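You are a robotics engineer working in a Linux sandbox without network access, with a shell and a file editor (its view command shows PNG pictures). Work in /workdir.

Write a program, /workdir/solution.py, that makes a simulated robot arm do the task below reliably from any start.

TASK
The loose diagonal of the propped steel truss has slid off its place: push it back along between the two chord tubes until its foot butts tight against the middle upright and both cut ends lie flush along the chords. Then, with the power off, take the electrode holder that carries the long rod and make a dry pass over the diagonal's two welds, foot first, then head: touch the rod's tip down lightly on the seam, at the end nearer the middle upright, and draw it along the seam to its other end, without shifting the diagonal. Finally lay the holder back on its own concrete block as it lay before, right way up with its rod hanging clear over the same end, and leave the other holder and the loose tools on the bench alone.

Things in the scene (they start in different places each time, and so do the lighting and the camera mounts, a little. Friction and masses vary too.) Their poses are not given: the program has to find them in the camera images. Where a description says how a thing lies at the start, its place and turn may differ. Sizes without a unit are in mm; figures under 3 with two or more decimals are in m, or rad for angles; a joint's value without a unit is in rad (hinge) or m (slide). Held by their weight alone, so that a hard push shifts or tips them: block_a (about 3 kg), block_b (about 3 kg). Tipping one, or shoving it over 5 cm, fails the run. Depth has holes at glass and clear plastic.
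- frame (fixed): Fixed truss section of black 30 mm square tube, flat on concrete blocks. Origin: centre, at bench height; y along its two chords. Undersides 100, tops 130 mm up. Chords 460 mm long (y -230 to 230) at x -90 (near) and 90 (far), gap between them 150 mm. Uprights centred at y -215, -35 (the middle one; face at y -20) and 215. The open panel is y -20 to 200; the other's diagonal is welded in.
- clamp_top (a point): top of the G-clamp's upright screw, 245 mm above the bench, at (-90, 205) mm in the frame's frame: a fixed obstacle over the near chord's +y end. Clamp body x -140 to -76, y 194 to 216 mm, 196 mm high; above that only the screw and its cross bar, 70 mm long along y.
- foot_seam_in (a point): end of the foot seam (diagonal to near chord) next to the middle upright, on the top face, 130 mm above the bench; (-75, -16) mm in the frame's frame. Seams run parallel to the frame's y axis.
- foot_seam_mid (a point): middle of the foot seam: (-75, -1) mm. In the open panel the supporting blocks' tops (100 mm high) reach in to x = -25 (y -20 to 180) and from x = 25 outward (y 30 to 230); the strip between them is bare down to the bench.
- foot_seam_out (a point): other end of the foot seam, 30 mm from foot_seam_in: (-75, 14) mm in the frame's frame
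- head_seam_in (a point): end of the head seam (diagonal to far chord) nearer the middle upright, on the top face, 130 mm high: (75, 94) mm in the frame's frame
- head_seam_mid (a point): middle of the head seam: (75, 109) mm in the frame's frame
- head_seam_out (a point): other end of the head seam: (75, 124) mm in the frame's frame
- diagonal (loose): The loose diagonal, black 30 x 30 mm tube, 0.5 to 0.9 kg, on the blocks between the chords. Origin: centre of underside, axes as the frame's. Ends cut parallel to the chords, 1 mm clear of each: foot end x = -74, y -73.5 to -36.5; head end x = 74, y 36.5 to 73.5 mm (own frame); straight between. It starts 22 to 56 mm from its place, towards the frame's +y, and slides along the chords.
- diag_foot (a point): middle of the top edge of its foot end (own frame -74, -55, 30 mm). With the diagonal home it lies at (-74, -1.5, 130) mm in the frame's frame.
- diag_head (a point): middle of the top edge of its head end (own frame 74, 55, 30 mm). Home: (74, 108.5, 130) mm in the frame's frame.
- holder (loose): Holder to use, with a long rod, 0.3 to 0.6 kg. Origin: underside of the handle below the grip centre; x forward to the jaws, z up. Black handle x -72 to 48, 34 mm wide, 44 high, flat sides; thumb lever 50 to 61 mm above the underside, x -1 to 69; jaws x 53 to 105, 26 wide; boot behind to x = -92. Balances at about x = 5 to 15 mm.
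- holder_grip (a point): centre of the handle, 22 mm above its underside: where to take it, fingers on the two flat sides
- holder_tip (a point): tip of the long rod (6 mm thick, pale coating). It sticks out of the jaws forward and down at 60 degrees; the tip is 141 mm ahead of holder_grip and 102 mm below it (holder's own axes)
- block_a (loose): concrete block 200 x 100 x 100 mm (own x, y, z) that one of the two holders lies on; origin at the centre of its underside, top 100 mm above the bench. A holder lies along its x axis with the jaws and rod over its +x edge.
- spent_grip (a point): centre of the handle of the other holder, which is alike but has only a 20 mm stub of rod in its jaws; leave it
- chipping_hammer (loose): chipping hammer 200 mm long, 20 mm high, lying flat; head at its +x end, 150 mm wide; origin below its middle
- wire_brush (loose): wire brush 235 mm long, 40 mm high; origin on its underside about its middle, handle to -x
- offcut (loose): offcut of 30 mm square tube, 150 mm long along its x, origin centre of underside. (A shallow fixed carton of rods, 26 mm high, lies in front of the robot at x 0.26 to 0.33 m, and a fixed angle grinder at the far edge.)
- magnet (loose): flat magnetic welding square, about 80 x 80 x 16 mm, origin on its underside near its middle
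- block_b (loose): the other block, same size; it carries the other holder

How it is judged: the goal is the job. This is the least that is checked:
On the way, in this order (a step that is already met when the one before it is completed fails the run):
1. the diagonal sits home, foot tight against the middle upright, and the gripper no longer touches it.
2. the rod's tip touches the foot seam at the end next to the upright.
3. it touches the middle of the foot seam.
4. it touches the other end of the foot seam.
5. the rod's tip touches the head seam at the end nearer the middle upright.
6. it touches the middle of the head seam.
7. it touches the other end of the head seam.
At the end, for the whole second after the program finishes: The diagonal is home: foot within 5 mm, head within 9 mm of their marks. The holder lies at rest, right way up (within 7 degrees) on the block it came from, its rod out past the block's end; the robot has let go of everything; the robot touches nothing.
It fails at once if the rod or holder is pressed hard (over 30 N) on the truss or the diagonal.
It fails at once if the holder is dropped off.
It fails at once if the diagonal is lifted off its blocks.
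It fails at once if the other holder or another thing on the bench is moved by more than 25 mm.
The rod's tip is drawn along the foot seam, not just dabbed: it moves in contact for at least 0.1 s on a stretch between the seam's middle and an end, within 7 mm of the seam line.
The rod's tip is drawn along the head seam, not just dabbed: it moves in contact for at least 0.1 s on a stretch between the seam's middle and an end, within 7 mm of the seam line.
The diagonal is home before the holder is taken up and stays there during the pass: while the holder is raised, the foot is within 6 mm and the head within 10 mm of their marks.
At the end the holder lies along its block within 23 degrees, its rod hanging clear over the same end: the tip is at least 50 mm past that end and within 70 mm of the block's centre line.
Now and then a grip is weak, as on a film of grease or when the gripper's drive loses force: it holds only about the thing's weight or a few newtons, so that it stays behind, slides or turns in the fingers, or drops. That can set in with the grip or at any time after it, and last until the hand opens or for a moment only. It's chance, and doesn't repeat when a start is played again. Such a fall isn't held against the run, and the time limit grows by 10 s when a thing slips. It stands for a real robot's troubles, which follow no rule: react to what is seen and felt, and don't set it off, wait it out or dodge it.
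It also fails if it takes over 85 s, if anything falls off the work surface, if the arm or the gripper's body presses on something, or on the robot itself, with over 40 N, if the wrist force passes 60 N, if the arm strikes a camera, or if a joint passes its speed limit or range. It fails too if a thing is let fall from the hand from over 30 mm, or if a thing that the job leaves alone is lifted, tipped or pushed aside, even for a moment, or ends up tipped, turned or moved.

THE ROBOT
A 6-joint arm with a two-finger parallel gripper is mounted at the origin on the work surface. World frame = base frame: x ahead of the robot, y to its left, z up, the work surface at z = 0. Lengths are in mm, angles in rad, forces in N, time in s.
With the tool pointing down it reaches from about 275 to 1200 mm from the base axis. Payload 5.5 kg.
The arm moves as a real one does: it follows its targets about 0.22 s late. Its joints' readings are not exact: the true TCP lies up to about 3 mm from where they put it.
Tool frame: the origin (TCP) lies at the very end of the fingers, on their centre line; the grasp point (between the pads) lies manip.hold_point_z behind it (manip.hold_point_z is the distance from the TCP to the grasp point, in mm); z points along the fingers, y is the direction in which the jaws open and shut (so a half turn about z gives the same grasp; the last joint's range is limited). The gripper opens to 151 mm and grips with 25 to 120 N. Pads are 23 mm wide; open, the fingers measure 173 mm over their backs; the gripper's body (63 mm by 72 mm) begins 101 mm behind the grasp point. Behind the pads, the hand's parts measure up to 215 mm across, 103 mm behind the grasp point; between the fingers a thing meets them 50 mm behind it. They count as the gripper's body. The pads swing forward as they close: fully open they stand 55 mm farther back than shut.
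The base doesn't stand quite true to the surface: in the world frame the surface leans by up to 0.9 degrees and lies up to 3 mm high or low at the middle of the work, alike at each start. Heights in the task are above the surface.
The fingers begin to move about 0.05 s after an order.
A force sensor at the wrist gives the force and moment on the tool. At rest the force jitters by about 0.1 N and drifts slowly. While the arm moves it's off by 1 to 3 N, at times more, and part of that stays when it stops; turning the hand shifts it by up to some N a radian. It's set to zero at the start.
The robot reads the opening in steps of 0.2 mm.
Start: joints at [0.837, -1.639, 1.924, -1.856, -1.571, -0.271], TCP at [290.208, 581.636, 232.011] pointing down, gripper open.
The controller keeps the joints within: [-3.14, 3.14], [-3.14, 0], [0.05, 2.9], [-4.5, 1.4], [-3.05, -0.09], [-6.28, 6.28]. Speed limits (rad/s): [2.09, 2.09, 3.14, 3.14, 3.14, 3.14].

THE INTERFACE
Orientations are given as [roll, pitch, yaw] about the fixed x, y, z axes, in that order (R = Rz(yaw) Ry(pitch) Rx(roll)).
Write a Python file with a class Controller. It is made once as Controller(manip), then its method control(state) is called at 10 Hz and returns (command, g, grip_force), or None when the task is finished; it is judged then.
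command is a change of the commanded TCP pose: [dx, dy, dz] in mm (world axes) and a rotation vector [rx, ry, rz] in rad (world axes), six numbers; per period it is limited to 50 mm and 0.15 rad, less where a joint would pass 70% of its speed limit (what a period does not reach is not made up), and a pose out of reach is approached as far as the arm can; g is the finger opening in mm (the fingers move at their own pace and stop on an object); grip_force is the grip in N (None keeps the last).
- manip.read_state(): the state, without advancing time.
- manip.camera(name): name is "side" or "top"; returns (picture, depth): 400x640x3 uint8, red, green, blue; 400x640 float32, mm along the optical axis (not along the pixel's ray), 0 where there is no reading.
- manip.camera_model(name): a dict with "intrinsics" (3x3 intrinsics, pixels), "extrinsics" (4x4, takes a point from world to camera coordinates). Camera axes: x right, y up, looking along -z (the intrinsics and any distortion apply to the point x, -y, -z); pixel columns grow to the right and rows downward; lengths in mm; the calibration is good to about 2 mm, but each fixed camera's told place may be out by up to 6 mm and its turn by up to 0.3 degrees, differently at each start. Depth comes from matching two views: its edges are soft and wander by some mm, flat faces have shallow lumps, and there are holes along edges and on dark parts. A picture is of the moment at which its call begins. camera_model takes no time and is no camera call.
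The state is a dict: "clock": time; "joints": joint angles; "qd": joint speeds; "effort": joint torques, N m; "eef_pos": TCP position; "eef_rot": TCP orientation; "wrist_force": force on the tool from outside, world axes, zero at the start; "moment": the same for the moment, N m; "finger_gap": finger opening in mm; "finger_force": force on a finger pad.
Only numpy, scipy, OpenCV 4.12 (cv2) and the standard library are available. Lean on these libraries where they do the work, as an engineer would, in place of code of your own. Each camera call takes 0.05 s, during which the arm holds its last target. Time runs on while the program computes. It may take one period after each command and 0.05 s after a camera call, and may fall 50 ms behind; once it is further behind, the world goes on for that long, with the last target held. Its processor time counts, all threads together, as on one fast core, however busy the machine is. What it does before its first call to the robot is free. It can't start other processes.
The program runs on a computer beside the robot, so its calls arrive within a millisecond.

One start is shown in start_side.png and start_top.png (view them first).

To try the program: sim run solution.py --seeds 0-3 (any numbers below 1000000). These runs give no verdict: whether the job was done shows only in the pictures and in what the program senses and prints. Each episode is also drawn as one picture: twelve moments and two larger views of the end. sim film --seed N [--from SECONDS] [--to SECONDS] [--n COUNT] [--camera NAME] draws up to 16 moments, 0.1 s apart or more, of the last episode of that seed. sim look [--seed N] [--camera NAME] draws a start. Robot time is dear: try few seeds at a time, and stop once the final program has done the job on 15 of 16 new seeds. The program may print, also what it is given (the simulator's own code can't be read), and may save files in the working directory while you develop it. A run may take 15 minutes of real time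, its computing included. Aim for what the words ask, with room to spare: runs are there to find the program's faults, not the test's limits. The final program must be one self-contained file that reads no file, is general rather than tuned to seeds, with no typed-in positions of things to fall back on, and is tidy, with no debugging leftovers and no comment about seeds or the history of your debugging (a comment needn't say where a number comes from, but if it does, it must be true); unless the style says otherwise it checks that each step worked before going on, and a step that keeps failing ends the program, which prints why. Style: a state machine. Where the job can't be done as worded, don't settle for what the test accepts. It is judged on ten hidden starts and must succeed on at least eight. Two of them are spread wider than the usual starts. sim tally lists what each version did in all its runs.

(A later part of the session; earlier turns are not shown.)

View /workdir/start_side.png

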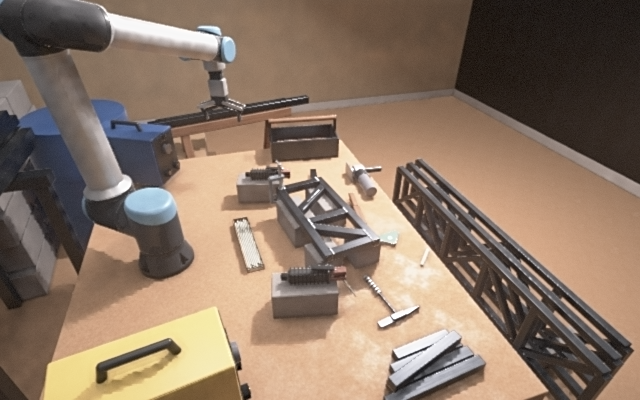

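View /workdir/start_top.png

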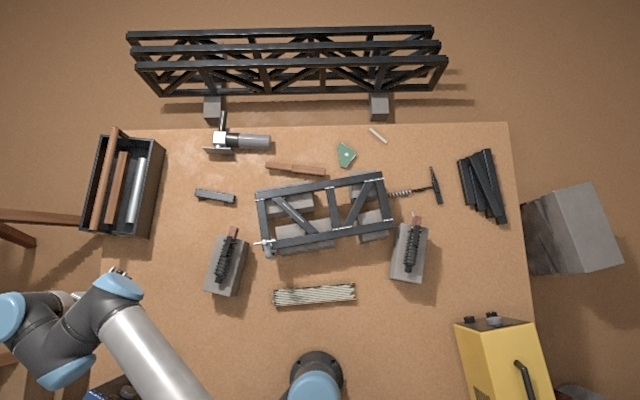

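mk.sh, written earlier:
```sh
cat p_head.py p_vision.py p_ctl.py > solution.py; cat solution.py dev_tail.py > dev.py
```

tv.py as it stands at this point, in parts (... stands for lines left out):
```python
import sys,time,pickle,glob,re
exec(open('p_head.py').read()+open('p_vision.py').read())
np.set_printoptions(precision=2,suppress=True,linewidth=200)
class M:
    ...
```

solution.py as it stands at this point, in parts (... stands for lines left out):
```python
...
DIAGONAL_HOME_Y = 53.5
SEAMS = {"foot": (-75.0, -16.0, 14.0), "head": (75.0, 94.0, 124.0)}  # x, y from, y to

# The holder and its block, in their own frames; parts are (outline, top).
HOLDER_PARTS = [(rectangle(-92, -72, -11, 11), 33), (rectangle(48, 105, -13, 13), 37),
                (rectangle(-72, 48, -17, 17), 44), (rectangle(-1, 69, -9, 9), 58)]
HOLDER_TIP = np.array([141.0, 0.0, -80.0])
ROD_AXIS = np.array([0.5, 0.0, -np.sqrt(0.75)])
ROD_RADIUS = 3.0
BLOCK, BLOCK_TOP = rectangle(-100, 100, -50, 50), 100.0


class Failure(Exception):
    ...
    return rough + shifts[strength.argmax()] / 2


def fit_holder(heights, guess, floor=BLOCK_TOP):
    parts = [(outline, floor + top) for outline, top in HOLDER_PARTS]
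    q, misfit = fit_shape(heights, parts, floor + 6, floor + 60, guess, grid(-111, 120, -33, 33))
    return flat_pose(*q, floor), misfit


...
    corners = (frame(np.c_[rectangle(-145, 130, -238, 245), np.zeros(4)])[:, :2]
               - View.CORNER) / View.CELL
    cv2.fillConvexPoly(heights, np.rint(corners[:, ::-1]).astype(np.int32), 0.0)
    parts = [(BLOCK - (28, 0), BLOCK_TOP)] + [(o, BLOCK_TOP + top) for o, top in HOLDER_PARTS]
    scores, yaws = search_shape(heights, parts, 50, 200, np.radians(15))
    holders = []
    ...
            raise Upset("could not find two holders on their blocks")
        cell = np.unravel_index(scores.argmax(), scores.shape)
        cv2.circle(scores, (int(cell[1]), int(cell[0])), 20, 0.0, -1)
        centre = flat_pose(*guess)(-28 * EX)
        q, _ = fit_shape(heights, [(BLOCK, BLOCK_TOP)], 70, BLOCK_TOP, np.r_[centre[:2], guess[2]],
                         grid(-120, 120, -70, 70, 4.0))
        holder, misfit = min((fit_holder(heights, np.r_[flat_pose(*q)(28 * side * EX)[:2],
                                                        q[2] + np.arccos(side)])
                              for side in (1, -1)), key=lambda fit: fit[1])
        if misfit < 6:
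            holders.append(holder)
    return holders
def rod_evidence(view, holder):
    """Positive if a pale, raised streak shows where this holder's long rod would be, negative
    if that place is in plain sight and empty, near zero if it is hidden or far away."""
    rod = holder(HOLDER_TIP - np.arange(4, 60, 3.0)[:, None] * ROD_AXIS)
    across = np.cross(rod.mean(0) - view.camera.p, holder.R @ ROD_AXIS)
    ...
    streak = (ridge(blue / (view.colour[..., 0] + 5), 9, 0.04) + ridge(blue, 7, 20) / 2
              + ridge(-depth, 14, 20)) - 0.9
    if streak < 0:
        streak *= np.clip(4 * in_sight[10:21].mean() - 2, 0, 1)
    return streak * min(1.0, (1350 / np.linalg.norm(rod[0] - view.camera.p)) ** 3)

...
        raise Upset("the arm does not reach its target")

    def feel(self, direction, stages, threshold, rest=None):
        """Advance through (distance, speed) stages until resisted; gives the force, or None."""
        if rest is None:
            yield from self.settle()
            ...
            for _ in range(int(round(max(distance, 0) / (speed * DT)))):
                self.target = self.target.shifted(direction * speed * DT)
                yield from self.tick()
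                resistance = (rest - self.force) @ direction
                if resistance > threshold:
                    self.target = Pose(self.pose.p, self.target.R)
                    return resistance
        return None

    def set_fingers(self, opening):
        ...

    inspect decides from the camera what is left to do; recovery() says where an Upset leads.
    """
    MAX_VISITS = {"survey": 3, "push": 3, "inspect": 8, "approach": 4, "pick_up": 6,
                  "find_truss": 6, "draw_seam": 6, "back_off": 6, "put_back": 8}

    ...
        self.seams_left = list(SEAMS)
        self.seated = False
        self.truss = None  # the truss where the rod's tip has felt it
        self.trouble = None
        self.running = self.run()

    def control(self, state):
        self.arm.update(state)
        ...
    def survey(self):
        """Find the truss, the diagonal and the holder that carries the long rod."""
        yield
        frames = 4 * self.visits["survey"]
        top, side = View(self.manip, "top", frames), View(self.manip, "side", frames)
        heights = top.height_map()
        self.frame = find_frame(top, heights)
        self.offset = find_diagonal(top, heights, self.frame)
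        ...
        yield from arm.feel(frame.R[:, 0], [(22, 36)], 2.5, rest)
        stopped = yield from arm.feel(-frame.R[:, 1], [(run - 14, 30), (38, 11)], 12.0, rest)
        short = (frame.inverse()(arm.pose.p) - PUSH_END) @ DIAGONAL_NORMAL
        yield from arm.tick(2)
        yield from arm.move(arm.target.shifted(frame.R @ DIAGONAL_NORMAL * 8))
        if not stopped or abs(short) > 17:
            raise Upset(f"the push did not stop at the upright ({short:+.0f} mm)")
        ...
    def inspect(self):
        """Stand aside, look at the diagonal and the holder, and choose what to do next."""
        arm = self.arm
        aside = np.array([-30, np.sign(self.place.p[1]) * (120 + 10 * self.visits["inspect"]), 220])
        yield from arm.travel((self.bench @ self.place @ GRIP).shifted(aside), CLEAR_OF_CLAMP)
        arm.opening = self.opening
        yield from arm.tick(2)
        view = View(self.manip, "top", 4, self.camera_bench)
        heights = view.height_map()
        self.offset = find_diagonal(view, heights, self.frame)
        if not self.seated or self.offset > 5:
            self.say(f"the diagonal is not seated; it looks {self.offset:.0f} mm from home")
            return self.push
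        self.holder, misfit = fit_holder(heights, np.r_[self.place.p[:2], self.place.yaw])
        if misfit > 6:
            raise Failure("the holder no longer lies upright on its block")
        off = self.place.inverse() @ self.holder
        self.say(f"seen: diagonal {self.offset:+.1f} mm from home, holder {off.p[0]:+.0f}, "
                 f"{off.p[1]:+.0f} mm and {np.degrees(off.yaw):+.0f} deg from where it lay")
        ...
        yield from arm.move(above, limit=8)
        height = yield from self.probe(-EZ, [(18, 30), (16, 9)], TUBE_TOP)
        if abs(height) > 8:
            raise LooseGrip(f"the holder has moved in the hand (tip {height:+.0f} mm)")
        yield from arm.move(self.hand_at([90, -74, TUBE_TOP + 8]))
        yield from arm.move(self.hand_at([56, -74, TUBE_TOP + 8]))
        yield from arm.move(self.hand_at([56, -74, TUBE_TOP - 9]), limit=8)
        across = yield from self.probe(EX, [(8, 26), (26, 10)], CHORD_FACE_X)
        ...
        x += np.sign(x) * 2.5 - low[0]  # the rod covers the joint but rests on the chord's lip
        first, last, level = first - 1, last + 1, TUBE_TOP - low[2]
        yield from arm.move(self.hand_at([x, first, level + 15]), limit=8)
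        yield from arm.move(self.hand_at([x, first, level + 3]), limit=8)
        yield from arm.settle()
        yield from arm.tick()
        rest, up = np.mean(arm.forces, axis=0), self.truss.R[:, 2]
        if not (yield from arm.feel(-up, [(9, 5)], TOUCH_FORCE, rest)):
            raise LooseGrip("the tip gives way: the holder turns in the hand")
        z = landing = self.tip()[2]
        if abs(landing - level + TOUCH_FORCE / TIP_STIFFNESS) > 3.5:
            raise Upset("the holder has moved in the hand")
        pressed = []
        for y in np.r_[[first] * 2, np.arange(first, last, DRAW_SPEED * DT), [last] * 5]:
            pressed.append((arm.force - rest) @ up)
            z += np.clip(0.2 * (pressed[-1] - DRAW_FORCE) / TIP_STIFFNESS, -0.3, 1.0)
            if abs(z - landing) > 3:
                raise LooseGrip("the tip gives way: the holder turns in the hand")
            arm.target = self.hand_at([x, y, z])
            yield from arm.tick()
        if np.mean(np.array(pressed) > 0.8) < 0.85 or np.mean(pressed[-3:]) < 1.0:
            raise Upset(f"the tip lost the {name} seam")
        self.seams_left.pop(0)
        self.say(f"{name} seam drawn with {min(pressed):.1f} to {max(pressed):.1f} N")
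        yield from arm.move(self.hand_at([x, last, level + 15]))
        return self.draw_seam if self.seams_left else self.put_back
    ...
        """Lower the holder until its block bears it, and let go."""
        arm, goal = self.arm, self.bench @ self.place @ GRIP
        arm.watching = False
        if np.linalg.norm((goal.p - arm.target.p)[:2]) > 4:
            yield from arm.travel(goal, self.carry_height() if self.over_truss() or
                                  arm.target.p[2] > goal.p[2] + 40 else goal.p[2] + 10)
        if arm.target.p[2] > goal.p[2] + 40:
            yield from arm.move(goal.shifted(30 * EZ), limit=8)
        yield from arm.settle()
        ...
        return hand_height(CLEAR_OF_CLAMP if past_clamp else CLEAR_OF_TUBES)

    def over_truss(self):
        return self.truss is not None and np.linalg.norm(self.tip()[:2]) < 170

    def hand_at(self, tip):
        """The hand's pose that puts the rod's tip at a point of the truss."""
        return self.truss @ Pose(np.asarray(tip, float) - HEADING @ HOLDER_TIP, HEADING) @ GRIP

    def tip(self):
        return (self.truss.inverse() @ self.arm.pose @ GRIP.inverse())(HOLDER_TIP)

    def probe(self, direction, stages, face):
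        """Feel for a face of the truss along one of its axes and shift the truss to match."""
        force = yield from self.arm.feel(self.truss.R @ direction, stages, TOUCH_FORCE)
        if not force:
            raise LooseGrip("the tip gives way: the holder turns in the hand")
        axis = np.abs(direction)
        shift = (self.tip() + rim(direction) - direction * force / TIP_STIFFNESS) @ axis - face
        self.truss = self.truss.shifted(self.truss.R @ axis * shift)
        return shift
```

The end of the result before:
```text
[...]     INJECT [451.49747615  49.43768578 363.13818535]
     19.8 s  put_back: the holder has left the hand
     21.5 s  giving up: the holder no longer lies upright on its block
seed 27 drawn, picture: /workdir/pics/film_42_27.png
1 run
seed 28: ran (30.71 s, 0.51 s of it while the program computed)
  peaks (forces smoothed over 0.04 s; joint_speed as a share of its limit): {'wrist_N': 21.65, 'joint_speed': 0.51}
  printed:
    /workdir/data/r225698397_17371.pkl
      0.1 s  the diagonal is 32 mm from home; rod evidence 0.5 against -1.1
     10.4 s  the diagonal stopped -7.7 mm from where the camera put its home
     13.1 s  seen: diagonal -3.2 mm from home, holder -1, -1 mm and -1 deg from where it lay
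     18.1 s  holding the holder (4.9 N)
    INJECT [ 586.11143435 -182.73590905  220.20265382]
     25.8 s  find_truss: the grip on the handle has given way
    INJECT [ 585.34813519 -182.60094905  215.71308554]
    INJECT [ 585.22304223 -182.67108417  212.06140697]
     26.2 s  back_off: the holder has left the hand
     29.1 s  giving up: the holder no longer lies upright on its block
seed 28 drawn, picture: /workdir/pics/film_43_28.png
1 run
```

View /workdir/pics/film_42_27.png

View /workdir/pics/film_43_28.png

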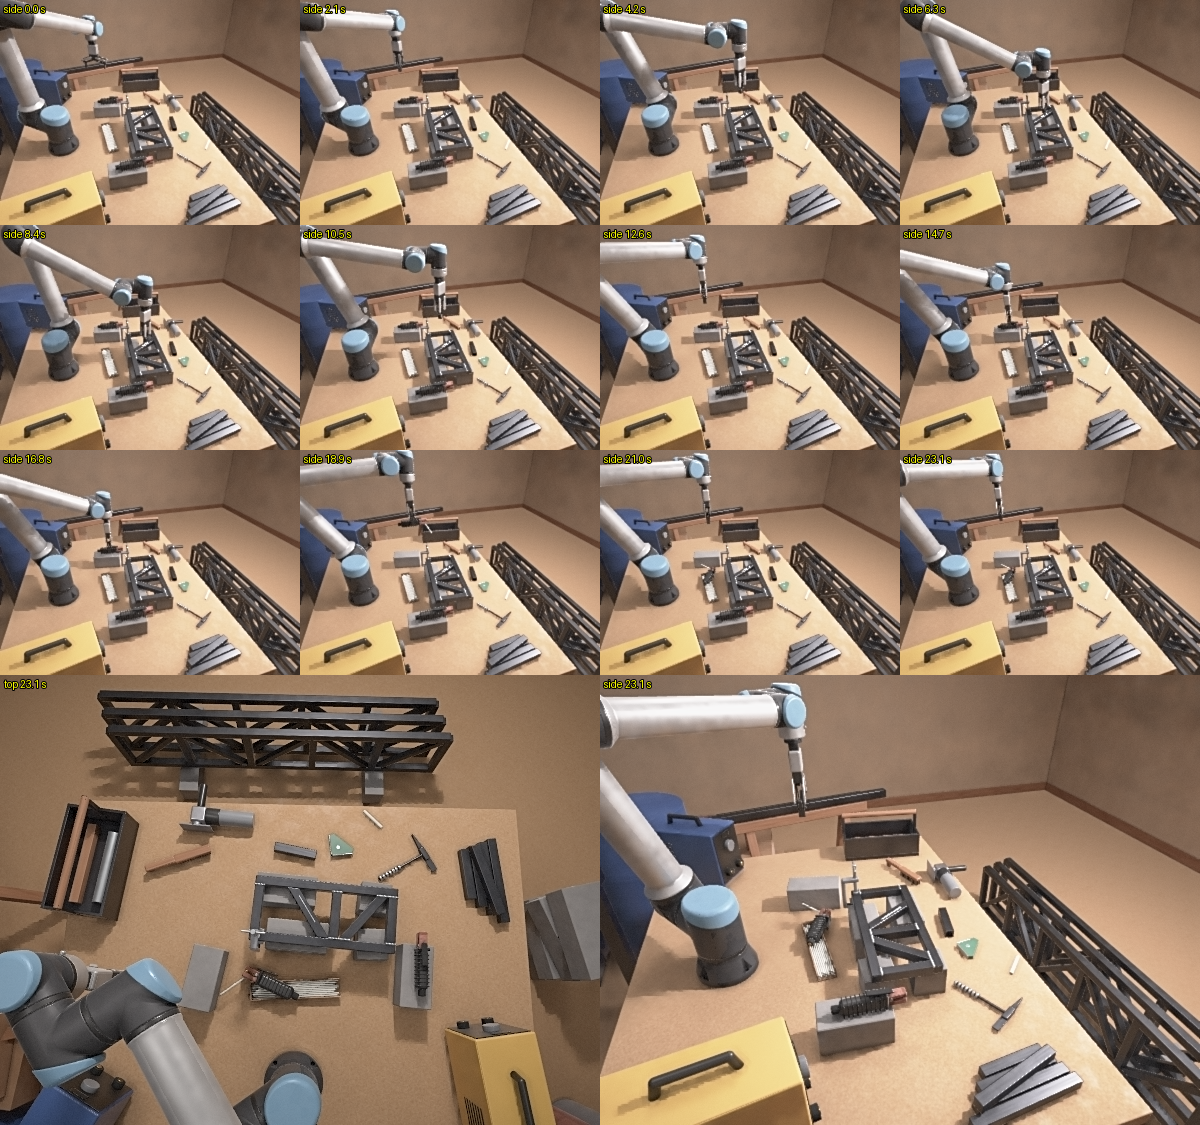

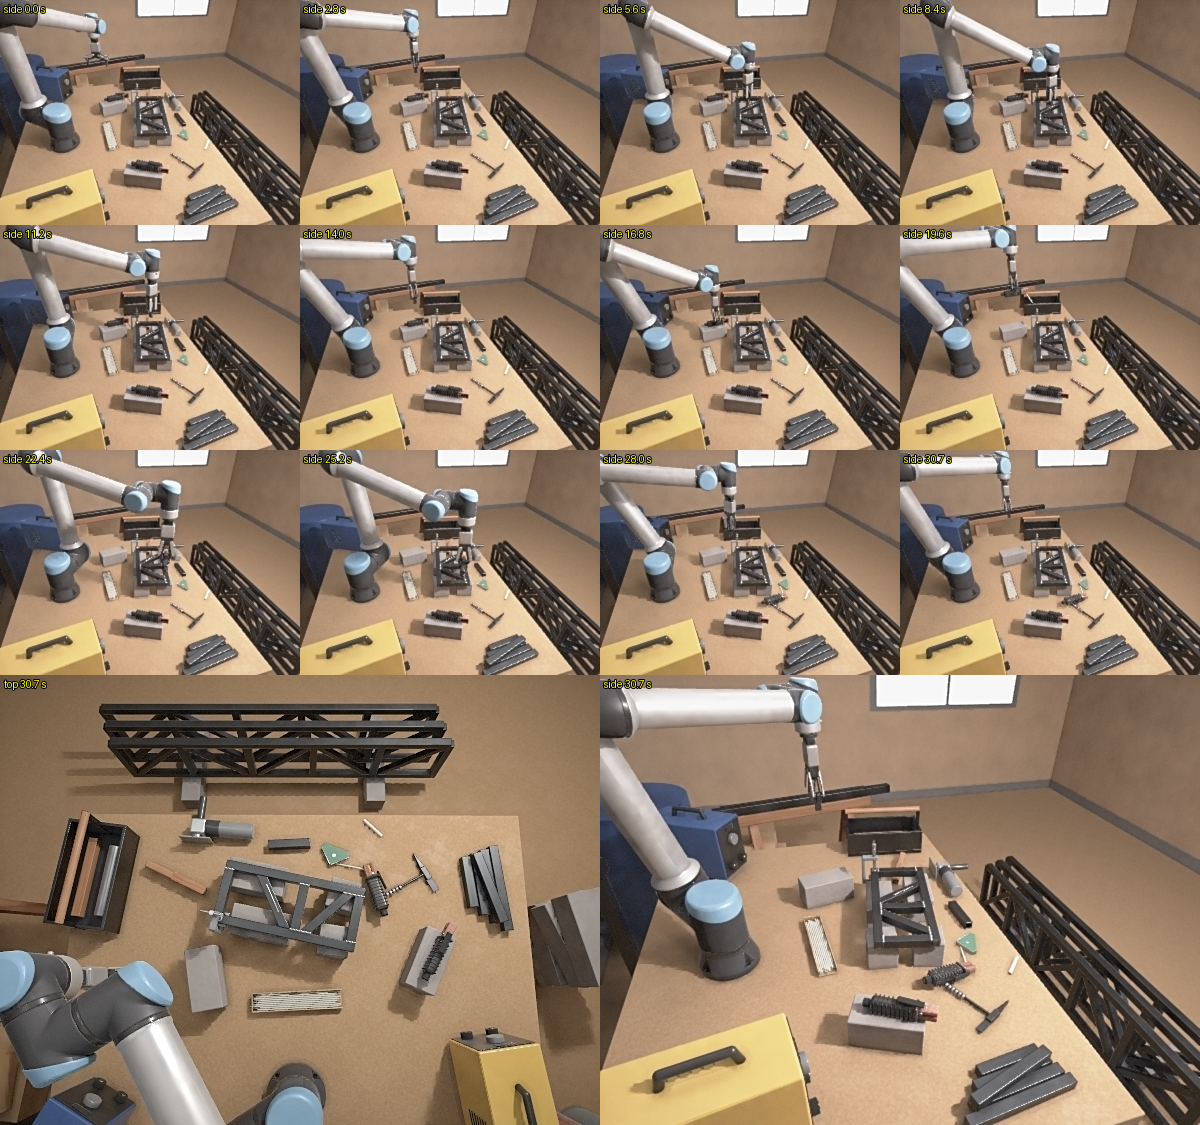

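```bash
cd /workdir; python3 - <<'E'
def rep(s,a,b):
    assert a in s,a
    return s.replace(a,b)
s=open('p_ctl.py').read()
s=rep(s,'''        """Advance through (distance, speed) stages until resisted; gives the force, or None."""''',
'''        """Advance through (distance, speed) stages until resisted for two periods running.

        Gives the pose and the resisting force at the first of them, or None."""''')
s=rep(s,'''                resistance = (rest - self.force) @ direction
                if resistance > threshold:
                    self.target = Pose(self.pose.p, self.target.R)
                    return resistance
''','''                pose, resistance, target = self.pose, (rest - self.force) @ direction, self.target
                if resistance > threshold:
                    self.target = Pose(pose.p, target.R)
                    yield from self.tick()
                    if (rest - self.force) @ direction > threshold / 2:
                        return pose, resistance
                    self.target = target
''')
s=rep(s,'''        yield from arm.tick(2)
        yield from arm.move(arm.target.shifted(frame.R @ DIAGONAL_NORMAL * 8))''','''        yield from arm.tick()
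        yield from arm.move(arm.target.shifted(frame.R @ DIAGONAL_NORMAL * 8))''')
s=rep(s,'''        force = yield from self.arm.feel(self.truss.R @ direction, stages, TOUCH_FORCE)
        if not force:
            raise LooseGrip("the tip gives way: the holder turns in the hand")
        axis = np.abs(direction)
        shift = (self.tip() + rim''','''        contact = yield from self.arm.feel(self.truss.R @ direction, stages, TOUCH_FORCE)
        if not contact:
            raise LooseGrip("the tip gives way: the holder turns in the hand")
        (pose, force), axis = contact, np.abs(direction)
        shift = (self.tip(pose) + rim''')
s=rep(s,'''    def tip(self):
        return (self.truss.inverse() @ self.arm.pose @ GRIP.inverse())(HOLDER_TIP)
''','''    def tip(self, hand):
        return (self.truss.inverse() @ hand @ GRIP.inverse())(HOLDER_TIP)

    def check_unmoved(self):
        """A handle that has slid between the pads shows as a small change of the finger gap."""
        if abs(self.arm.gap - self.probed_gap) > 0.75:
            raise Upset("the holder has slid in the hand")
''')
s=rep(s,"self.tip()[:2]","self.tip(self.arm.pose)[:2]")
s=rep(s,"z = landing = self.tip()[2]","z = landing = self.tip(arm.pose)[2]")
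s=rep(s,"[[first] * 2, np.arange","[first, np.arange")
s=rep(s,'''{height:+.0f} mm)")
''','''{height:+.0f} mm)")
        self.probed_gap = arm.gap
''')
s=rep(s,'''        yield from arm.move(self.hand_at([x, first, level + 3]), limit=8)
''','''        self.check_unmoved()
        yield from arm.move(self.hand_at([x, first, level + 3]), limit=8)
''')
s=rep(s,'''        self.seams_left.pop(0)
''','''        self.check_unmoved()
        self.seams_left.pop(0)
''')
s=rep(s,'''        if np.linalg.norm((goal.p - arm.target.p)[:2]) > 4:
            yield from arm.travel(goal, self.carry_height() if self.over_truss() or
                                  arm.target.p[2] > goal.p[2] + 40 else goal.p[2] + 10)
''','''        distance = np.linalg.norm((goal.p - arm.target.p)[:2])
        if distance > 2:
            yield from arm.travel(goal, self.carry_height() if distance > 60 else arm.target.p[2])
''')
s=rep(s,'''        yield from arm.tick(2)
        arm.holding = False''','''        yield from arm.tick()
        arm.holding = False''')
s=rep(s,'''        yield
        frames = 4 * self.visits["survey"]
''','''        if self.visits["survey"] > 1:  # the arm may be in the picture's way
            yield from self.arm.move(self.arm.target.shifted([-70, 70, 70]))
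            yield from self.arm.settle()
        frames = 4 * self.visits["survey"]
''')
s=rep(s,'''        aside = np.array([-30, np.sign(self.place.p[1]) * (120 + 10 * self.visits["inspect"]), 220])
''','''        if self.failed_looks == 3:
            raise Failure(str(self.trouble))
        aside = np.array([-30, np.sign(self.place.p[1]) * (150 + 60 * self.failed_looks), 240])
        self.failed_looks += 1
''')
s=rep(s,'''            self.say(f"the diagonal is not seated; it looks {self.offset:.0f} mm from home")
''','''            self.failed_looks, self.trouble = 0, Upset("the diagonal does not seat")
            self.say(f"the diagonal is not seated; it looks {self.offset:.0f} mm from home")
''')
s=rep(s,'''            raise Failure("the holder no longer lies upright on its block")
''','''            raise Upset("the holder is not lying upright on its block")
        self.failed_looks = 0
''')
s=rep(s,'''        self.trouble = None
''','''        self.trouble = None
        self.failed_looks = 0
''').replace('"inspect": 8','"inspect": 12')
s=rep(s,'''        self.holder, misfit = fit_holder(heights, np.r_[self.place.p[:2], self.place.yaw])
''','''        guesses = np.r_[self.place.p[:2], self.place.yaw] + np.array(
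            [(0, 0, 0), (0, 20, 0.2), (0, 20, -0.2), (0, -20, 0.2), (0, -20, -0.2)])
        self.holder, misfit = min((fit_holder(heights, g) for g in guesses), key=lambda fit: fit[1])
''')
open('p_ctl.py','w').write(s)
s=open('p_vision.py').read()
s=rep(s,"4 * in_sight[10:21].mean() - 2","4 * in_sight[np.abs(shifts) < 6].mean() - 2")
s=rep(s,'''def fit_holder(heights, guess, floor=BLOCK_TOP):
    parts = [(outline, floor + top) for outline, top in HOLDER_PARTS]
    q, misfit = fit_shape(heights, parts, floor + 6, floor + 60, guess, grid(-111, 120, -33, 33))
    return flat_pose(*q, floor), misfit''','''def fit_holder(heights, guess):
    q, misfit = fit_shape(heights, HOLDER_PARTS, BLOCK_TOP + 6, BLOCK_TOP + 60, guess,
                          grid(-111, 120, -33, 33))
    return flat_pose(*q, BLOCK_TOP), misfit''')
s=rep(s,"[(BLOCK - (28, 0), BLOCK_TOP)] + [(o, BLOCK_TOP + top) for o, top in HOLDER_PARTS]","[(BLOCK - (OVERHANG, 0), BLOCK_TOP)] + HOLDER_PARTS")
s=rep(s,"(-28 * EX)","(-OVERHANG * EX)")
s=rep(s,'''        holder, misfit = min((fit_holder(heights, np.r_[flat_pose(*q)(28 * side * EX)[:2],
                                                        q[2] + np.arccos(side)])
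                              for side in (1, -1)), key=lambda fit: fit[1])
''','''        guesses = [np.r_[flat_pose(*q[:2], yaw)(OVERHANG * EX)[:2], yaw] for yaw in (q[2], q[2] + np.pi)]
        holder, misfit = best_holder_fit(heights, guesses)
''').replace("OVERHANG","HOLDER_AHEAD")
s=rep(s,'''def fit_holder(heights, guess):
    q, misfit = fit_shape(heights, HOLDER_PARTS, BLOCK_TOP + 6, BLOCK_TOP + 60, guess,
                          grid(-111, 120, -33, 33))
''','''def fit_holder(heights, guesses):
    """The best fit of a holder lying on a block, starting from each guess; and its misfit."""
    samples = grid(-111, 120, -33, 33)
    q, misfit = min((fit_shape(heights, HOLDER_PARTS, BLOCK_TOP + 6, BLOCK_TOP + 60, guess, samples)
                     for guess in guesses), key=lambda fit: fit[1])
''').replace("best_holder_fit","fit_holder")
open('p_vision.py','w').write(s)
s=open('p_ctl.py').read()
s=rep(s,"min((fit_holder(heights, g) for g in guesses), key=lambda fit: fit[1])","fit_holder(heights, guesses)")
open('p_ctl.py','w').write(s)
s=open('p_head.py').read()
a=s.index("# The holder and its block");b=s.index("HOLDER_TIP")
s=s[:a]+'''# The holder and its block, in their own frames; parts are (outline, top when on the block).
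BLOCK, BLOCK_TOP = rectangle(-100, 100, -50, 50), 100.0
HOLDER_PARTS = [(rectangle(-92, -72, -11, 11), BLOCK_TOP + 33),  # boot
                (rectangle(-72, 48, -17, 17), BLOCK_TOP + 44),  # handle
                (rectangle(48, 105, -13, 13), BLOCK_TOP + 37),  # jaws
                (rectangle(-1, 69, -9, 9), BLOCK_TOP + 58)]  # thumb lever
HOLDER_AHEAD = 28.0  # search guess: with its jaws overhanging it lies ahead of the block's middle
'''+s[b:].replace("BLOCK, BLOCK_TOP = rectangle(-100, 100, -50, 50), 100.0\n","")
open('p_head.py','w').write(s)
E
sh mk.sh; cat solution.py; awk 'length>105' solution.py
```

```text
"""Seat the truss's loose diagonal, make a dry pass over its two seams, put the holder back.

The cameras give rough poses; touch gives the fine ones. Units: mm, rad, N, s.
"""
from collections import deque
from dataclasses import dataclass

import cv2
import numpy as np
from scipy import ndimage, optimize
from scipy.spatial.transform import Rotation

cv2.setNumThreads(1)

DT = 0.1
EX, EY, EZ = np.eye(3)


def rectangle(x0, x1, y0, y1):
    return np.array([(x0, y0), (x1, y0), (x1, y1), (x0, y1)], float)


# The truss, in its own frame (outlines run anticlockwise).
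TUBE_BOTTOM, TUBE_TOP = 100.0, 130.0
CHORD_FACE_X = 75.0  # the far chord's inner face
UPRIGHT_BACK_Y = -50.0  # the middle upright's face towards the welded panel
TUBES = [rectangle(-105, -75, -230, 230), rectangle(75, 105, -230, 230)] + [
    rectangle(-75, 75, y - 15, y + 15) for y in (-215, -35, 215)]
DIAGONAL = np.array([(-74, -73.5), (74, 36.5), (74, 73.5), (-74, -36.5)])
DIAGONAL_HOME_Y = 53.5
SEAMS = {"foot": (-75.0, -16.0, 14.0), "head": (75.0, 94.0, 124.0)}  # x, y from, y to

# The holder and its block, in their own frames; parts are (outline, top when on the block).
BLOCK, BLOCK_TOP = rectangle(-100, 100, -50, 50), 100.0
HOLDER_PARTS = [(rectangle(-92, -72, -11, 11), BLOCK_TOP + 33),  # boot
                (rectangle(-72, 48, -17, 17), BLOCK_TOP + 44),  # handle
                (rectangle(48, 105, -13, 13), BLOCK_TOP + 37),  # jaws
                (rectangle(-1, 69, -9, 9), BLOCK_TOP + 58)]  # thumb lever
HOLDER_AHEAD = 28.0  # search guess: with its jaws overhanging it lies ahead of the block's middle
HOLDER_TIP = np.array([141.0, 0.0, -80.0])
ROD_AXIS = np.array([0.5, 0.0, -np.sqrt(0.75)])
ROD_RADIUS = 3.0


class Failure(Exception):
    """The job cannot go on; the message says why."""


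class Upset(Exception):
    """A step met something it did not expect; the state machine recovers."""


class LooseGrip(Upset):
    """An upset that only a new grip on the holder can mend."""


@dataclass
class Pose:
    """A rigid placement: origin p and axes R."""
    p: np.ndarray
    R: np.ndarray

    def __call__(self, local):
        return np.asarray(local, float) @ self.R.T + self.p

    def __matmul__(self, other):
        return Pose(self(other.p), self.R @ other.R)

    def inverse(self):
        return Pose(-self.R.T @ self.p, self.R.T)

    def shifted(self, offset):
        return Pose(self.p + offset, self.R)

    @property
    def yaw(self):
        return np.arctan2(self.R[1, 0], self.R[0, 0])


def turn(vector):
    return Rotation.from_rotvec(vector).as_matrix()


def flat_pose(x, y, yaw, z=0.0):
    return Pose(np.array([x, y, z], float), turn(yaw * EZ))


# ---------------------------------------------------------------- vision

class View:
    """A few averaged pictures from one camera, with 3-D points measured from the bench."""
    CELL = 3.0
    CORNER = np.array([60.0, -780.0])
    SHAPE = (330, 520)

    def __init__(self, manip, name, frames, bench=None):
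        shots = [manip.camera(name) for _ in range(frames)]
        model = manip.camera_model(name)
        self.K = np.asarray(model["intrinsics"])
        to_camera = np.asarray(model["extrinsics"])
        self.colour = np.mean([s[0] for s in shots], axis=0, dtype=np.float32)
        depths = np.array([s[1] for s in shots])
        self.depth = depths.sum(0) / np.maximum((depths > 0).sum(0), 1)
        self.valid = self.depth > 0
        v, u = np.indices(self.depth.shape)
        rays = np.dstack([(u - self.K[0, 2]) / self.K[0, 0], (self.K[1, 2] - v) / self.K[1, 1],
                          -np.ones(u.shape)])
        local = rays * self.depth[..., None]
        camera = Pose(to_camera[:3, 3], to_camera[:3, :3]).inverse()
        self.bench = bench or self._fit_bench(camera(local[::3, ::3][self.valid[::3, ::3]]))
        self.camera = self.bench.inverse() @ camera
        self.points = self.camera(local)

    @staticmethod
    def _fit_bench(points):
        points = points[(np.abs(points[:, 0] - 500) < 400) & (np.abs(points[:, 1]) < 600)]
        rows = np.c_[points[:, :2], np.ones(len(points))]
        plane = np.zeros(3)
        for band in (25, 12, 6, 5):
            near = np.abs(points[:, 2] - rows @ plane) < band
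            plane = np.linalg.lstsq(rows[near], points[near, 2], rcond=None)[0]
        return Pose(plane[2] * EZ, turn([plane[1], -plane[0], 0.0]))

    def pixels(self, points):
        q = self.camera.inverse()(points)
        return np.stack([self.K[0, 2] - self.K[0, 0] * q[..., 0] / q[..., 2],
                         self.K[1, 2] + self.K[1, 1] * q[..., 1] / q[..., 2]], axis=-1)

    def sample(self, image, points):
        """Values of a picture-sized array where the given 3-D points appear."""
        uv = self.pixels(points).astype(np.float32).reshape(-1, points.shape[-2], 2)
        values = cv2.remap(image, uv, None, cv2.INTER_LINEAR, borderMode=cv2.BORDER_REPLICATE)
        return values.reshape(points.shape[:-1] + image.shape[2:])

    def height_map(self):
        """Heights above the bench on a grid whose rows run along x."""
        points = self.points[self.valid & (self.points[..., 2] < 200)]
        cells = np.rint((points[:, :2] - self.CORNER) / self.CELL).astype(int)
        inside = ((cells >= 0) & (cells < self.SHAPE)).all(1)
        heights = np.zeros(self.SHAPE, np.float32)
        np.maximum.at(heights, tuple(cells[inside].T), points[inside, 2].astype(np.float32))
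        return cv2.morphologyEx(heights, cv2.MORPH_CLOSE, np.ones((3, 3), np.uint8))


def heights_at(heights, points):
    cells = (points[..., :2] - View.CORNER) / View.CELL
    return ndimage.map_coordinates(heights, np.moveaxis(cells, -1, 0), order=1)


def grid(x0, x1, y0, y1, step=3.0):
    x, y = np.meshgrid(np.arange(x0, x1 + 0.1, step), np.arange(y0, y1 + 0.1, step))
    return np.c_[x.ravel(), y.ravel(), np.zeros(x.size)]


def search_shape(heights, parts, low, high, step):
    """Best match and best yaw of a shape made of (outline, top) parts, at each coarse cell."""
    cell = 2 * View.CELL
    coarse = cv2.GaussianBlur(np.clip(heights, low, high) - low, (0, 0), 1.5)[::2, ::2]
    half = int(max(np.hypot(*outline.T).max() for outline, _ in parts) / cell) + 4
    coarse = np.pad(coarse, half)
    scores, yaws = [], np.arange(-np.pi, np.pi, step)
    for yaw in yaws:
        template = np.zeros((2 * half + 1,) * 2, np.float32)
        for outline, top in parts:
            corners = outline @ turn(yaw * EZ)[:2, :2].T / cell + half
            cv2.fillConvexPoly(template, np.rint(corners[:, ::-1] * 16).astype(np.int32),
                               float(top - low), shift=4)
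        mask = cv2.dilate(np.sign(template), np.ones((7, 7), np.uint8))
        template = cv2.GaussianBlur(template, (0, 0), 0.7)
        misfit = cv2.matchTemplate(coarse, template, cv2.TM_SQDIFF, mask=mask)
        scores.append(1 - misfit / (template ** 2).sum())
    return np.max(scores, axis=0), yaws[np.argmax(scores, axis=0)]


def best_cell(scores, yaws):
    cell = np.unravel_index(scores.argmax(), scores.shape)
    return np.r_[View.CORNER + 2 * View.CELL * np.array(cell), yaws[cell]], scores[cell]


def fit_shape(heights, parts, low, high, guess, samples):
    """Refine (x, y, yaw) so that the parts match the height map; also gives the mean misfit."""
    model = np.full(len(samples), low, float)
    for outline, top in parts:
        along = np.roll(outline, -1, axis=0) - outline
        inward = np.c_[-along[:, 1], along[:, 0]] / np.hypot(*along.T)[:, None]
        depth = (samples[:, :2] @ inward.T - (outline * inward).sum(1)).min(1)
        model = np.maximum(model, low + (min(top, high) - low) * (1 + np.tanh(depth / 4)) / 2)
    smooth = cv2.GaussianBlur(np.clip(heights, low, high), (0, 0), 1.0).astype(float)
    fit = optimize.least_squares(lambda q: heights_at(smooth, flat_pose(*q)(samples)) - model,
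                                 guess, x_scale=[1, 1, 0.01], loss="soft_l1", f_scale=5,
                                 xtol=1e-4, max_nfev=30)
    return fit.x, np.abs(fit.fun).mean()


def silhouette(view, pose, edges):
    """Points on, and outward normals of, the outline that tube sides show to the camera."""
    eye = pose.inverse()(view.camera.p)
    points, normals = [], []
    for a, b in edges:
        length = np.hypot(*(b - a))
        normal = np.array([b[1] - a[1], a[0] - b[0], 0.0]) / length
        z = TUBE_BOTTOM if (eye[:2] - a) @ normal[:2] > 0 else TUBE_TOP
        for s in np.arange(10, length - 10, 4.0):
            points.append(np.r_[a + (b - a) * s / length, z])
            normals.append(normal)
    return np.array(points), np.array(normals)


def edge_strength(view, points, normals):
    step = view.sample(view.colour, points + 2.5 * normals) - view.sample(
        view.colour, points - 2.5 * normals)
    return np.minimum(np.linalg.norm(step, axis=-1), 90).mean(-1)


def find_frame(view, heights):
    parts = [(tube, TUBE_TOP) for tube in TUBES] + [(DIAGONAL + (0, 90), TUBE_TOP)]
    guess, score = best_cell(*search_shape(heights, parts, 105, TUBE_TOP, np.radians(6)))
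    if score < 0.3:
        raise Upset("the truss is not in the top camera's picture")
    samples = grid(-126, 126, -252, 252, 4.0)
    samples = samples[(np.abs(samples[:, 0]) > 60) | (np.abs(samples[:, 1]) > 185)
                      | (np.abs(samples[:, 1] + 35) < 30)]
    guess, _ = fit_shape(heights, parts[:-1], 105, TUBE_TOP, guess, samples)
    edges = [(t[i], t[(i + 1) % 4]) for t in TUBES for i in range(4)
             if np.hypot(*(t[i] - t[(i + 1) % 4])) > 100]
    points, normals = silhouette(view, flat_pose(*guess), edges)

    def cost(q):
        pose = flat_pose(*q)
        return -edge_strength(view, pose(points), normals @ pose.R.T)

    simplex = guess + np.vstack([np.zeros(3), np.diag([2, 2, 0.01])])
    return flat_pose(*optimize.minimize(cost, guess, method="Nelder-Mead", options={
        "initial_simplex": simplex, "xatol": 0.02, "fatol": 0.01}).x)


def find_diagonal(view, heights, frame):
    """How far the diagonal lies from home along +y, from depth and colour alike."""
    gaps = np.arange(-10, 75, 0.5)
    x = np.arange(-57, 58, 3.0)
    axis = np.c_[x, DIAGONAL_HOME_Y + x * 110 / 148, np.zeros(len(x))]
    lines = axis + gaps[:, None, None] * EY

    def level(dy):
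        return np.clip(heights_at(heights, frame(lines + dy * EY)), 105, TUBE_TOP)

    profile = sum(level(dy) for dy in (-10, 0, 10)) / 3 - (level(-27) + level(27)) / 2
    rough = gaps[profile.mean(1).argmax()]
    seen = heights_at(heights, frame(axis + rough * EY))
    if np.mean(np.abs(seen - TUBE_TOP) < 12) < 0.85:
        raise Upset("the diagonal cannot be seen")
    outline = DIAGONAL + (0, DIAGONAL_HOME_Y + rough)
    points, normals = silhouette(view, frame, [outline[:2], outline[2:]])
    shifts = np.arange(-6, 6.1, 0.25)
    strength = edge_strength(view, frame(points + shifts[:, None, None] * EY), normals @ frame.R.T)
    return rough + shifts[strength.argmax()] / 2


def fit_holder(heights, guesses):
    """The best fit of a holder lying on a block, starting from each guess; and its misfit."""
    samples = grid(-111, 120, -33, 33)
    q, misfit = min((fit_shape(heights, HOLDER_PARTS, BLOCK_TOP + 6, BLOCK_TOP + 60, guess, samples)
                     for guess in guesses), key=lambda fit: fit[1])
    return flat_pose(*q, BLOCK_TOP), misfit


def find_holders(heights, frame):
    """The poses of the two holders: first a block with a holder on it, then which way that points."""
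    heights = heights.copy()
    corners = (frame(np.c_[rectangle(-145, 130, -238, 245), np.zeros(4)])[:, :2]
               - View.CORNER) / View.CELL
    cv2.fillConvexPoly(heights, np.rint(corners[:, ::-1]).astype(np.int32), 0.0)
    parts = [(BLOCK - (HOLDER_AHEAD, 0), BLOCK_TOP)] + HOLDER_PARTS
    scores, yaws = search_shape(heights, parts, 50, 200, np.radians(15))
    holders = []
    while len(holders) < 2:
        guess, score = best_cell(scores, yaws)
        if score < 0.5:
            raise Upset("could not find two holders on their blocks")
        cell = np.unravel_index(scores.argmax(), scores.shape)
        cv2.circle(scores, (int(cell[1]), int(cell[0])), 20, 0.0, -1)
        centre = flat_pose(*guess)(-HOLDER_AHEAD * EX)
        q, _ = fit_shape(heights, [(BLOCK, BLOCK_TOP)], 70, BLOCK_TOP, np.r_[centre[:2], guess[2]],
                         grid(-120, 120, -70, 70, 4.0))
        guesses = [np.r_[flat_pose(*q[:2], yaw)(HOLDER_AHEAD * EX)[:2], yaw] for yaw in (q[2], q[2] + np.pi)]
        holder, misfit = fit_holder(heights, guesses)
        if misfit < 6:
            holders.append(holder)
    return holders


def rod_evidence(view, holder):
    """Positive if a pale, raised streak shows where this holder's long rod would be, negative
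    if that place is in plain sight and empty, near zero if it is hidden or far away."""
    rod = holder(HOLDER_TIP - np.arange(4, 60, 3.0)[:, None] * ROD_AXIS)
    across = np.cross(rod.mean(0) - view.camera.p, holder.R @ ROD_AXIS)
    across /= np.linalg.norm(across)
    shifts = np.arange(-15, 15.1, 1.0)[:, None, None] + np.outer(
        np.linspace(-3, 3, 5), np.linspace(-1, 1, len(rod)))
    lines = rod + shifts[..., None] * across
    depth = np.where(view.valid, view.depth, ndimage.maximum_filter(view.depth, 3)).astype(np.float32)
    in_sight = view.sample(depth, lines) > -view.camera.inverse()(lines)[..., 2] - 25
    blue = view.colour[..., 2].copy()

    def ridge(image, width, full):
        on, left, right = (view.sample(image, lines + s * width * across) for s in (0, -1, 1))
        return np.clip(np.median((on - np.maximum(left, right)) * in_sight, axis=-1).max() / full, 0, 1)

    streak = (ridge(blue / (view.colour[..., 0] + 5), 9, 0.04) + ridge(blue, 7, 20) / 2
              + ridge(-depth, 14, 20)) - 0.9
    if streak < 0:
        streak *= np.clip(4 * in_sight[np.abs(shifts) < 6].mean() - 2, 0, 1)
    return streak * min(1.0, (1350 / np.linalg.norm(rod[0] - view.camera.p)) ** 3)


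# ---------------------------------------------------------------- motion

HANDLE_WIDTH, GRIP_FORCE = 34.0, 120.0


class Arm:
    """Motion steps. Each is a generator that yields once per control period."""

    def __init__(self):
        self.sent = self.target = None
        self.opening = 0.0
        self.holding = self.watching = False  # watching: a failing grip interrupts the motion
        self.firm_gap = HANDLE_WIDTH
        self.forces = deque(maxlen=3)
        self.pose = None

    def update(self, state):
        before = self.pose
        self.pose = Pose(np.array(state["eef_pos"], float),
                         Rotation.from_euler("xyz", state["eef_rot"]).as_matrix())
        self.speed = np.linalg.norm(self.pose.p - before.p) / DT if before else 0.0
        self.clock = state["clock"]
        self.force = np.array(state["wrist_force"], float)
        self.forces.append(self.force)
        self.gap, self.pad_force = state["finger_gap"], state["finger_force"]
< truncated lines 341-471 >
...""State machine: each state is a generator that returns the next state, or None when done.

        survey -> push -> inspect -> approach -> pick_up -> find_truss
               -> draw_seam (foot, head) -> put_back -> inspect

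    inspect decides from the camera what is left to do; recovery() says where an Upset leads.
    """
    MAX_VISITS = {"survey": 3, "push": 3, "inspect": 12, "approach": 4, "pick_up": 6,
                  "find_truss": 6, "draw_seam": 6, "back_off": 6, "put_back": 8}

    def __init__(self, manip):
        self.manip = manip
        self.arm = Arm()
        self.visits = dict.fromkeys(self.MAX_VISITS, 0)
        self.seams_left = list(SEAMS)
        self.seated = False
        self.truss = None  # the truss where the rod's tip has felt it
        self.trouble = None
        self.failed_looks = 0
        self.running = self.run()

    def control(self, state):
        self.arm.update(state)
        try:
            next(self.running)
        except StopIteration:
            self.say("done")
            return None
        except Failure as failure:
            self.say(f"giving up: {failure}")
            return None
        return self.arm.command()

    def run(self):
        state = self.survey
        while state:
            name = state.__name__
            self.visits[name] += 1
            if self.visits[name] > self.MAX_VISITS[name]:
                raise Failure(f"{name} keeps failing; the last trouble: {self.trouble}")
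            try:
                state = yield from state()
            except Upset as upset:
                self.trouble = upset
                self.say(f"{name}: {upset}")
                state = self.recovery(state)

    def recovery(self, failed):
        if failed == self.survey:
            return self.survey
        if not self.arm.holding:
            return self.inspect
        return self.back_off if failed in (self.find_truss, self.draw_seam) else self.put_back

    def say(self, text):
        print(f"{self.arm.clock:5.1f} s  {text}")

    # ---- states

    def survey(self):
        """Find the truss, the diagonal and the holder that carries the long rod."""
        if self.visits["survey"] > 1:  # the arm may be in the picture's way
            yield from self.arm.move(self.arm.target.shifted([-70, 70, 70]))
            yield from self.arm.settle()
        frames = 4 * self.visits["survey"]
        top, side = View(self.manip, "top", frames), View(self.manip, "side", frames)
        heights = top.height_map()
        self.frame = find_frame(top, heights)
        self.offset = find_diagonal(top, heights, self.frame)
        holders = find_holders(heights, self.frame)
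        evidence = [rod_evidence(top, holder) + rod_evidence(side, holder) for holder in holders]
        if abs(evidence[0] - evidence[1]) < 0.6 - 0.2 * self.visits["survey"]:
            raise Upset("cannot tell which holder has the long rod")
        self.place = holders[int(np.argmax(evidence))]

        # The hand is 33 mm wider than the opening on each side; keep it off the clamp's cross bar.
        self.from_clamp = (self.place(GRIP.p) - self.frame(CLAMP_BAR_END)) * (1, 1, 0)
        self.opening = np.clip(2 * (np.linalg.norm(self.from_clamp) - 45), 56, 72)

        # Poses are kept as the top camera sees them; self.bench carries them into the arm's world.
        self.camera_bench = top.bench
        middle = self.frame.p
        height = np.clip((top.bench(middle)[2] + side.bench(middle)[2]) / 2, -3, 3)
        lean = Rotation.from_matrix([top.bench.R, side.bench.R]).mean().as_matrix()
        self.bench = Pose(middle + height * EZ - lean @ middle, lean)
        self.say(f"the diagonal is {self.offset:.0f} mm from home; rod evidence "
                 f"{max(evidence):.1f} against {min(evidence):.1f}")
        return self.push

    def push(self):
        """Slide the diagonal along the chords until the middle upright stops it."""
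        arm, frame = self.arm, self.bench @ self.frame
        self.seated = False
        run = np.clip(self.offset + 16, 20, 66)
        start = frame @ Pose(PUSH_END + run * EY, PUSH_AXES)
        entry = start.shifted(-22 * frame.R[:, 0])  # where the open panel is wider
        arm.opening = 0.0
        yield from arm.travel(entry, CLEAR_OF_CLAMP)
        yield from arm.move(entry.shifted(29 * EZ))
        yield from arm.move(entry, limit=8)
        yield from arm.settle()
        rest = arm.force
        yield from arm.feel(frame.R[:, 0], [(22, 36)], 2.5, rest)
        stopped = yield from arm.feel(-frame.R[:, 1], [(run - 14, 30), (38, 11)], 12.0, rest)
        short = (frame.inverse()(arm.pose.p) - PUSH_END) @ DIAGONAL_NORMAL
        yield from arm.tick()
        yield from arm.move(arm.target.shifted(frame.R @ DIAGONAL_NORMAL * 8))
        if not stopped or abs(short) > 17:
            raise Upset(f"the push did not stop at the upright ({short:+.0f} mm)")
        self.seated = True
        # The stop also shows how far the camera is out, across the diagonal.
        self.bench = self.bench.shifted(frame.R @ DIAGONAL_NORMAL * short)
        self.say(f"the diagonal stopped {short:+.1f} mm from where the camera put its home")
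        return self.inspect

    def inspect(self):
        """Stand aside, look at the diagonal and the holder, and choose what to do next."""
        arm = self.arm
        if self.failed_looks == 3:
            raise Failure(str(self.trouble))
        aside = np.array([-30, np.sign(self.place.p[1]) * (150 + 60 * self.failed_looks), 240])
        self.failed_looks += 1
        yield from arm.travel((self.bench @ self.place @ GRIP).shifted(aside), CLEAR_OF_CLAMP)
        arm.opening = self.opening
        yield from arm.tick(2)
        view = View(self.manip, "top", 4, self.camera_bench)
        heights = view.height_map()
        self.offset = find_diagonal(view, heights, self.frame)
        if not self.seated or self.offset > 5:
            self.failed_looks, self.trouble = 0, Upset("the diagonal does not seat")
            self.say(f"the diagonal is not seated; it looks {self.offset:.0f} mm from home")
            return self.push
        guesses = np.r_[self.place.p[:2], self.place.yaw] + np.array(
            [(0, 0, 0), (0, 20, 0.2), (0, 20, -0.2), (0, -20, 0.2), (0, -20, -0.2)])
        self.holder, misfit = fit_holder(heights, guesses)
        if misfit > 6:
            raise Upset("the holder is not lying upright on its block")
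        self.failed_looks = 0
        off = self.place.inverse() @ self.holder
        self.say(f"seen: diagonal {self.offset:+.1f} mm from home, holder {off.p[0]:+.0f}, "
                 f"{off.p[1]:+.0f} mm and {np.degrees(off.yaw):+.0f} deg from where it lay")
        in_place = -6 < off.p[0] < 15 and abs(off.p[1]) < 18 and abs(off.yaw) < np.radians(10)
        return None if in_place and not self.seams_left else self.approach

    def approach(self):
        """Lower the open fingers on either side of the handle."""
        arm, grip = self.arm, self.bench @ self.holder @ GRIP
        room = np.linalg.norm(self.from_clamp)
        swerve = self.from_clamp / room * np.clip(80 - room, 0, 10)
        yield from arm.travel(grip.shifted(swerve), CLEAR_OF_CLAMP)
        yield from arm.move(grip.shifted(swerve + 42 * EZ), limit=12)
        if swerve.any():
            yield from arm.move(grip.shifted(42 * EZ), limit=12)
        if (yield from arm.feel(-EZ, [(16, 20)], 6.0)):
            raise Upset("the fingers came down on the handle")
        yield from arm.move(grip, limit=12)
        return self.pick_up

    def pick_up(self):
        """Grip the handle, lift it a little and check that its weight comes along."""
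        arm = self.arm
        yield from arm.settle()
        empty = arm.force
        yield from arm.set_fingers(0.0)
        if abs(arm.gap - HANDLE_WIDTH) > 7:
            yield from arm.set_fingers(self.opening)
            raise Upset("the fingers did not close on the handle")
        arm.holding, arm.watching, arm.firm_gap = True, True, arm.gap
        yield from arm.move(arm.target.shifted(10 * EZ))
        yield from arm.settle()
        weight = empty[2] - arm.force[2]
        if weight < 2.0:
            raise LooseGrip(f"the holder stays behind (the hand bears {weight:.1f} N)")
        self.say(f"holding the holder ({weight:.1f} N)")
        return self.find_truss if self.seams_left else self.put_back

    def find_truss(self):
        """Touch the far chord's top and side and the middle upright's back with the rod's tip."""
        arm, seen = self.arm, self.bench @ self.frame
        self.truss = seen
        above = self.hand_at([90, -74, TUBE_TOP + 26])
        if not self.over_truss():
            yield from arm.travel(above, self.carry_height())
        yield from arm.move(above, limit=8)
        height = yield from self.probe(-EZ, [(18, 30), (16, 9)], TUBE_TOP)
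        if abs(height) > 8:
            raise LooseGrip(f"the holder has moved in the hand (tip {height:+.0f} mm)")
        self.probed_gap = arm.gap
        yield from arm.move(self.hand_at([90, -74, TUBE_TOP + 8]))
        yield from arm.move(self.hand_at([56, -74, TUBE_TOP + 8]))
        yield from arm.move(self.hand_at([56, -74, TUBE_TOP - 9]), limit=8)
        across = yield from self.probe(EX, [(8, 26), (26, 10)], CHORD_FACE_X)
        yield from arm.move(self.hand_at([62, -74, TUBE_TOP - 9]))
        along = yield from self.probe(EY, [(14, 28), (28, 11)], UPRIGHT_BACK_Y)
        yield from arm.move(self.hand_at([62, -58, TUBE_TOP - 9]))
        yield from arm.move(self.hand_at([62, -58, TUBE_TOP + 18]))
        self.say(f"touch corrects the truss by {across:+.1f}, {along:+.1f}, {height:+.1f} mm")
        return self.draw_seam

    def draw_seam(self):
        """Touch down at the next seam's inner end and draw the tip along it under a light force."""
        arm, name = self.arm, self.seams_left[0]
        x, first, last = SEAMS[name]
        low = rim(-EZ)
        x += np.sign(x) * 2.5 - low[0]  # the rod covers the joint but rests on the chord's lip
        first, last, level = first - 1, last + 1, TUBE_TOP - low[2]
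        yield from arm.move(self.hand_at([x, first, level + 15]), limit=8)
        self.check_unmoved()
        yield from arm.move(self.hand_at([x, first, level + 3]), limit=8)
        yield from arm.settle()
        yield from arm.tick()
        rest, up = np.mean(arm.forces, axis=0), self.truss.R[:, 2]
        if not (yield from arm.feel(-up, [(9, 5)], TOUCH_FORCE, rest)):
            raise LooseGrip("the tip gives way: the holder turns in the hand")
        z = landing = self.tip(arm.pose)[2]
        if abs(landing - level + TOUCH_FORCE / TIP_STIFFNESS) > 3.5:
            raise Upset("the holder has moved in the hand")
        pressed = []
        for y in np.r_[first, np.arange(first, last, DRAW_SPEED * DT), [last] * 5]:
            pressed.append((arm.force - rest) @ up)
            z += np.clip(0.2 * (pressed[-1] - DRAW_FORCE) / TIP_STIFFNESS, -0.3, 1.0)
            if abs(z - landing) > 3:
                raise LooseGrip("the tip gives way: the holder turns in the hand")
            arm.target = self.hand_at([x, y, z])
            yield from arm.tick()
        if np.mean(np.array(pressed) > 0.8) < 0.85 or np.mean(pressed[-3:]) < 1.0:
            raise Upset(f"the tip lost the {name} seam")
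        self.check_unmoved()
        self.seams_left.pop(0)
        self.say(f"{name} seam drawn with {min(pressed):.1f} to {max(pressed):.1f} N")
        yield from arm.move(self.hand_at([x, last, level + 15]))
        return self.draw_seam if self.seams_left else self.put_back

    def back_off(self):
        """Lift the tip well clear, then feel for the truss anew or go and regrip."""
        arm = self.arm
        arm.watching = False
        if self.over_truss():
            yield from arm.rise_to(hand_height(CLEAR_OF_TUBES + 30))
        if isinstance(self.trouble, LooseGrip) or not arm.grip_is_firm() or not self.seams_left:
            return self.put_back
        arm.watching = True
        return self.find_truss

    def put_back(self):
        """Lower the holder until its block bears it, and let go."""
        arm, goal = self.arm, self.bench @ self.place @ GRIP
        arm.watching = False
        distance = np.linalg.norm((goal.p - arm.target.p)[:2])
        if distance > 2:
            yield from arm.travel(goal, self.carry_height() if distance > 60 else arm.target.p[2])
        if arm.target.p[2] > goal.p[2] + 40:
            yield from arm.move(goal.shifted(30 * EZ), limit=8)
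        yield from arm.settle()
        rest = arm.force
        drop = arm.target.p[2] - goal.p[2]
        slow = min(drop, 16 if abs(arm.gap - arm.firm_gap) > 0.8 else 7)  # a slipped holder hangs lower
        borne = yield from arm.feel(-EZ, [(drop - slow, 20), (slow + 11, 9)], 6.0, rest)
        early = arm.pose.p[2] - goal.p[2]
        if early > 12:
            self.say(f"the holder touches down {early:.0f} mm early; pressing it flat")
            yield from arm.feel(-EZ, [(early, 8)], 20.0, rest)
        yield from arm.tick()
        arm.holding = False
        yield from arm.set_fingers(54.0)
        if self.seams_left and borne and early < 12:
            yield from arm.move(goal, limit=12)
            return self.pick_up
        return self.inspect

    # ---- helpers

    def carry_height(self):
        """Height of the hand at which the rod's tip clears all between the block and the seams."""
        past_clamp = self.frame.inverse()(self.place.p)[1] > 0
        return hand_height(CLEAR_OF_CLAMP if past_clamp else CLEAR_OF_TUBES)

    def over_truss(self):
        return self.truss is not None and np.linalg.norm(self.tip(self.arm.pose)[:2]) < 170

    def hand_at(self, tip):
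        """The hand's pose that puts the rod's tip at a point of the truss."""
        return self.truss @ Pose(np.asarray(tip, float) - HEADING @ HOLDER_TIP, HEADING) @ GRIP

    def tip(self, hand):
        return (self.truss.inverse() @ hand @ GRIP.inverse())(HOLDER_TIP)

    def check_unmoved(self):
        """A handle that has slid between the pads shows as a small change of the finger gap."""
        if abs(self.arm.gap - self.probed_gap) > 0.75:
            raise Upset("the holder has slid in the hand")

    def probe(self, direction, stages, face):
        """Feel for a face of the truss along one of its axes and shift the truss to match."""
        contact = yield from self.arm.feel(self.truss.R @ direction, stages, TOUCH_FORCE)
        if not contact:
            raise LooseGrip("the tip gives way: the holder turns in the hand")
        (pose, force), axis = contact, np.abs(direction)
        shift = (self.tip(pose) + rim(direction) - direction * force / TIP_STIFFNESS) @ axis - face
        self.truss = self.truss.shifted(self.truss.R @ axis * shift)
        return shift
        guesses = [np.r_[flat_pose(*q[:2], yaw)(HOLDER_AHEAD * EX)[:2], yaw] for yaw in (q[2], q[2] + np.pi)]
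```

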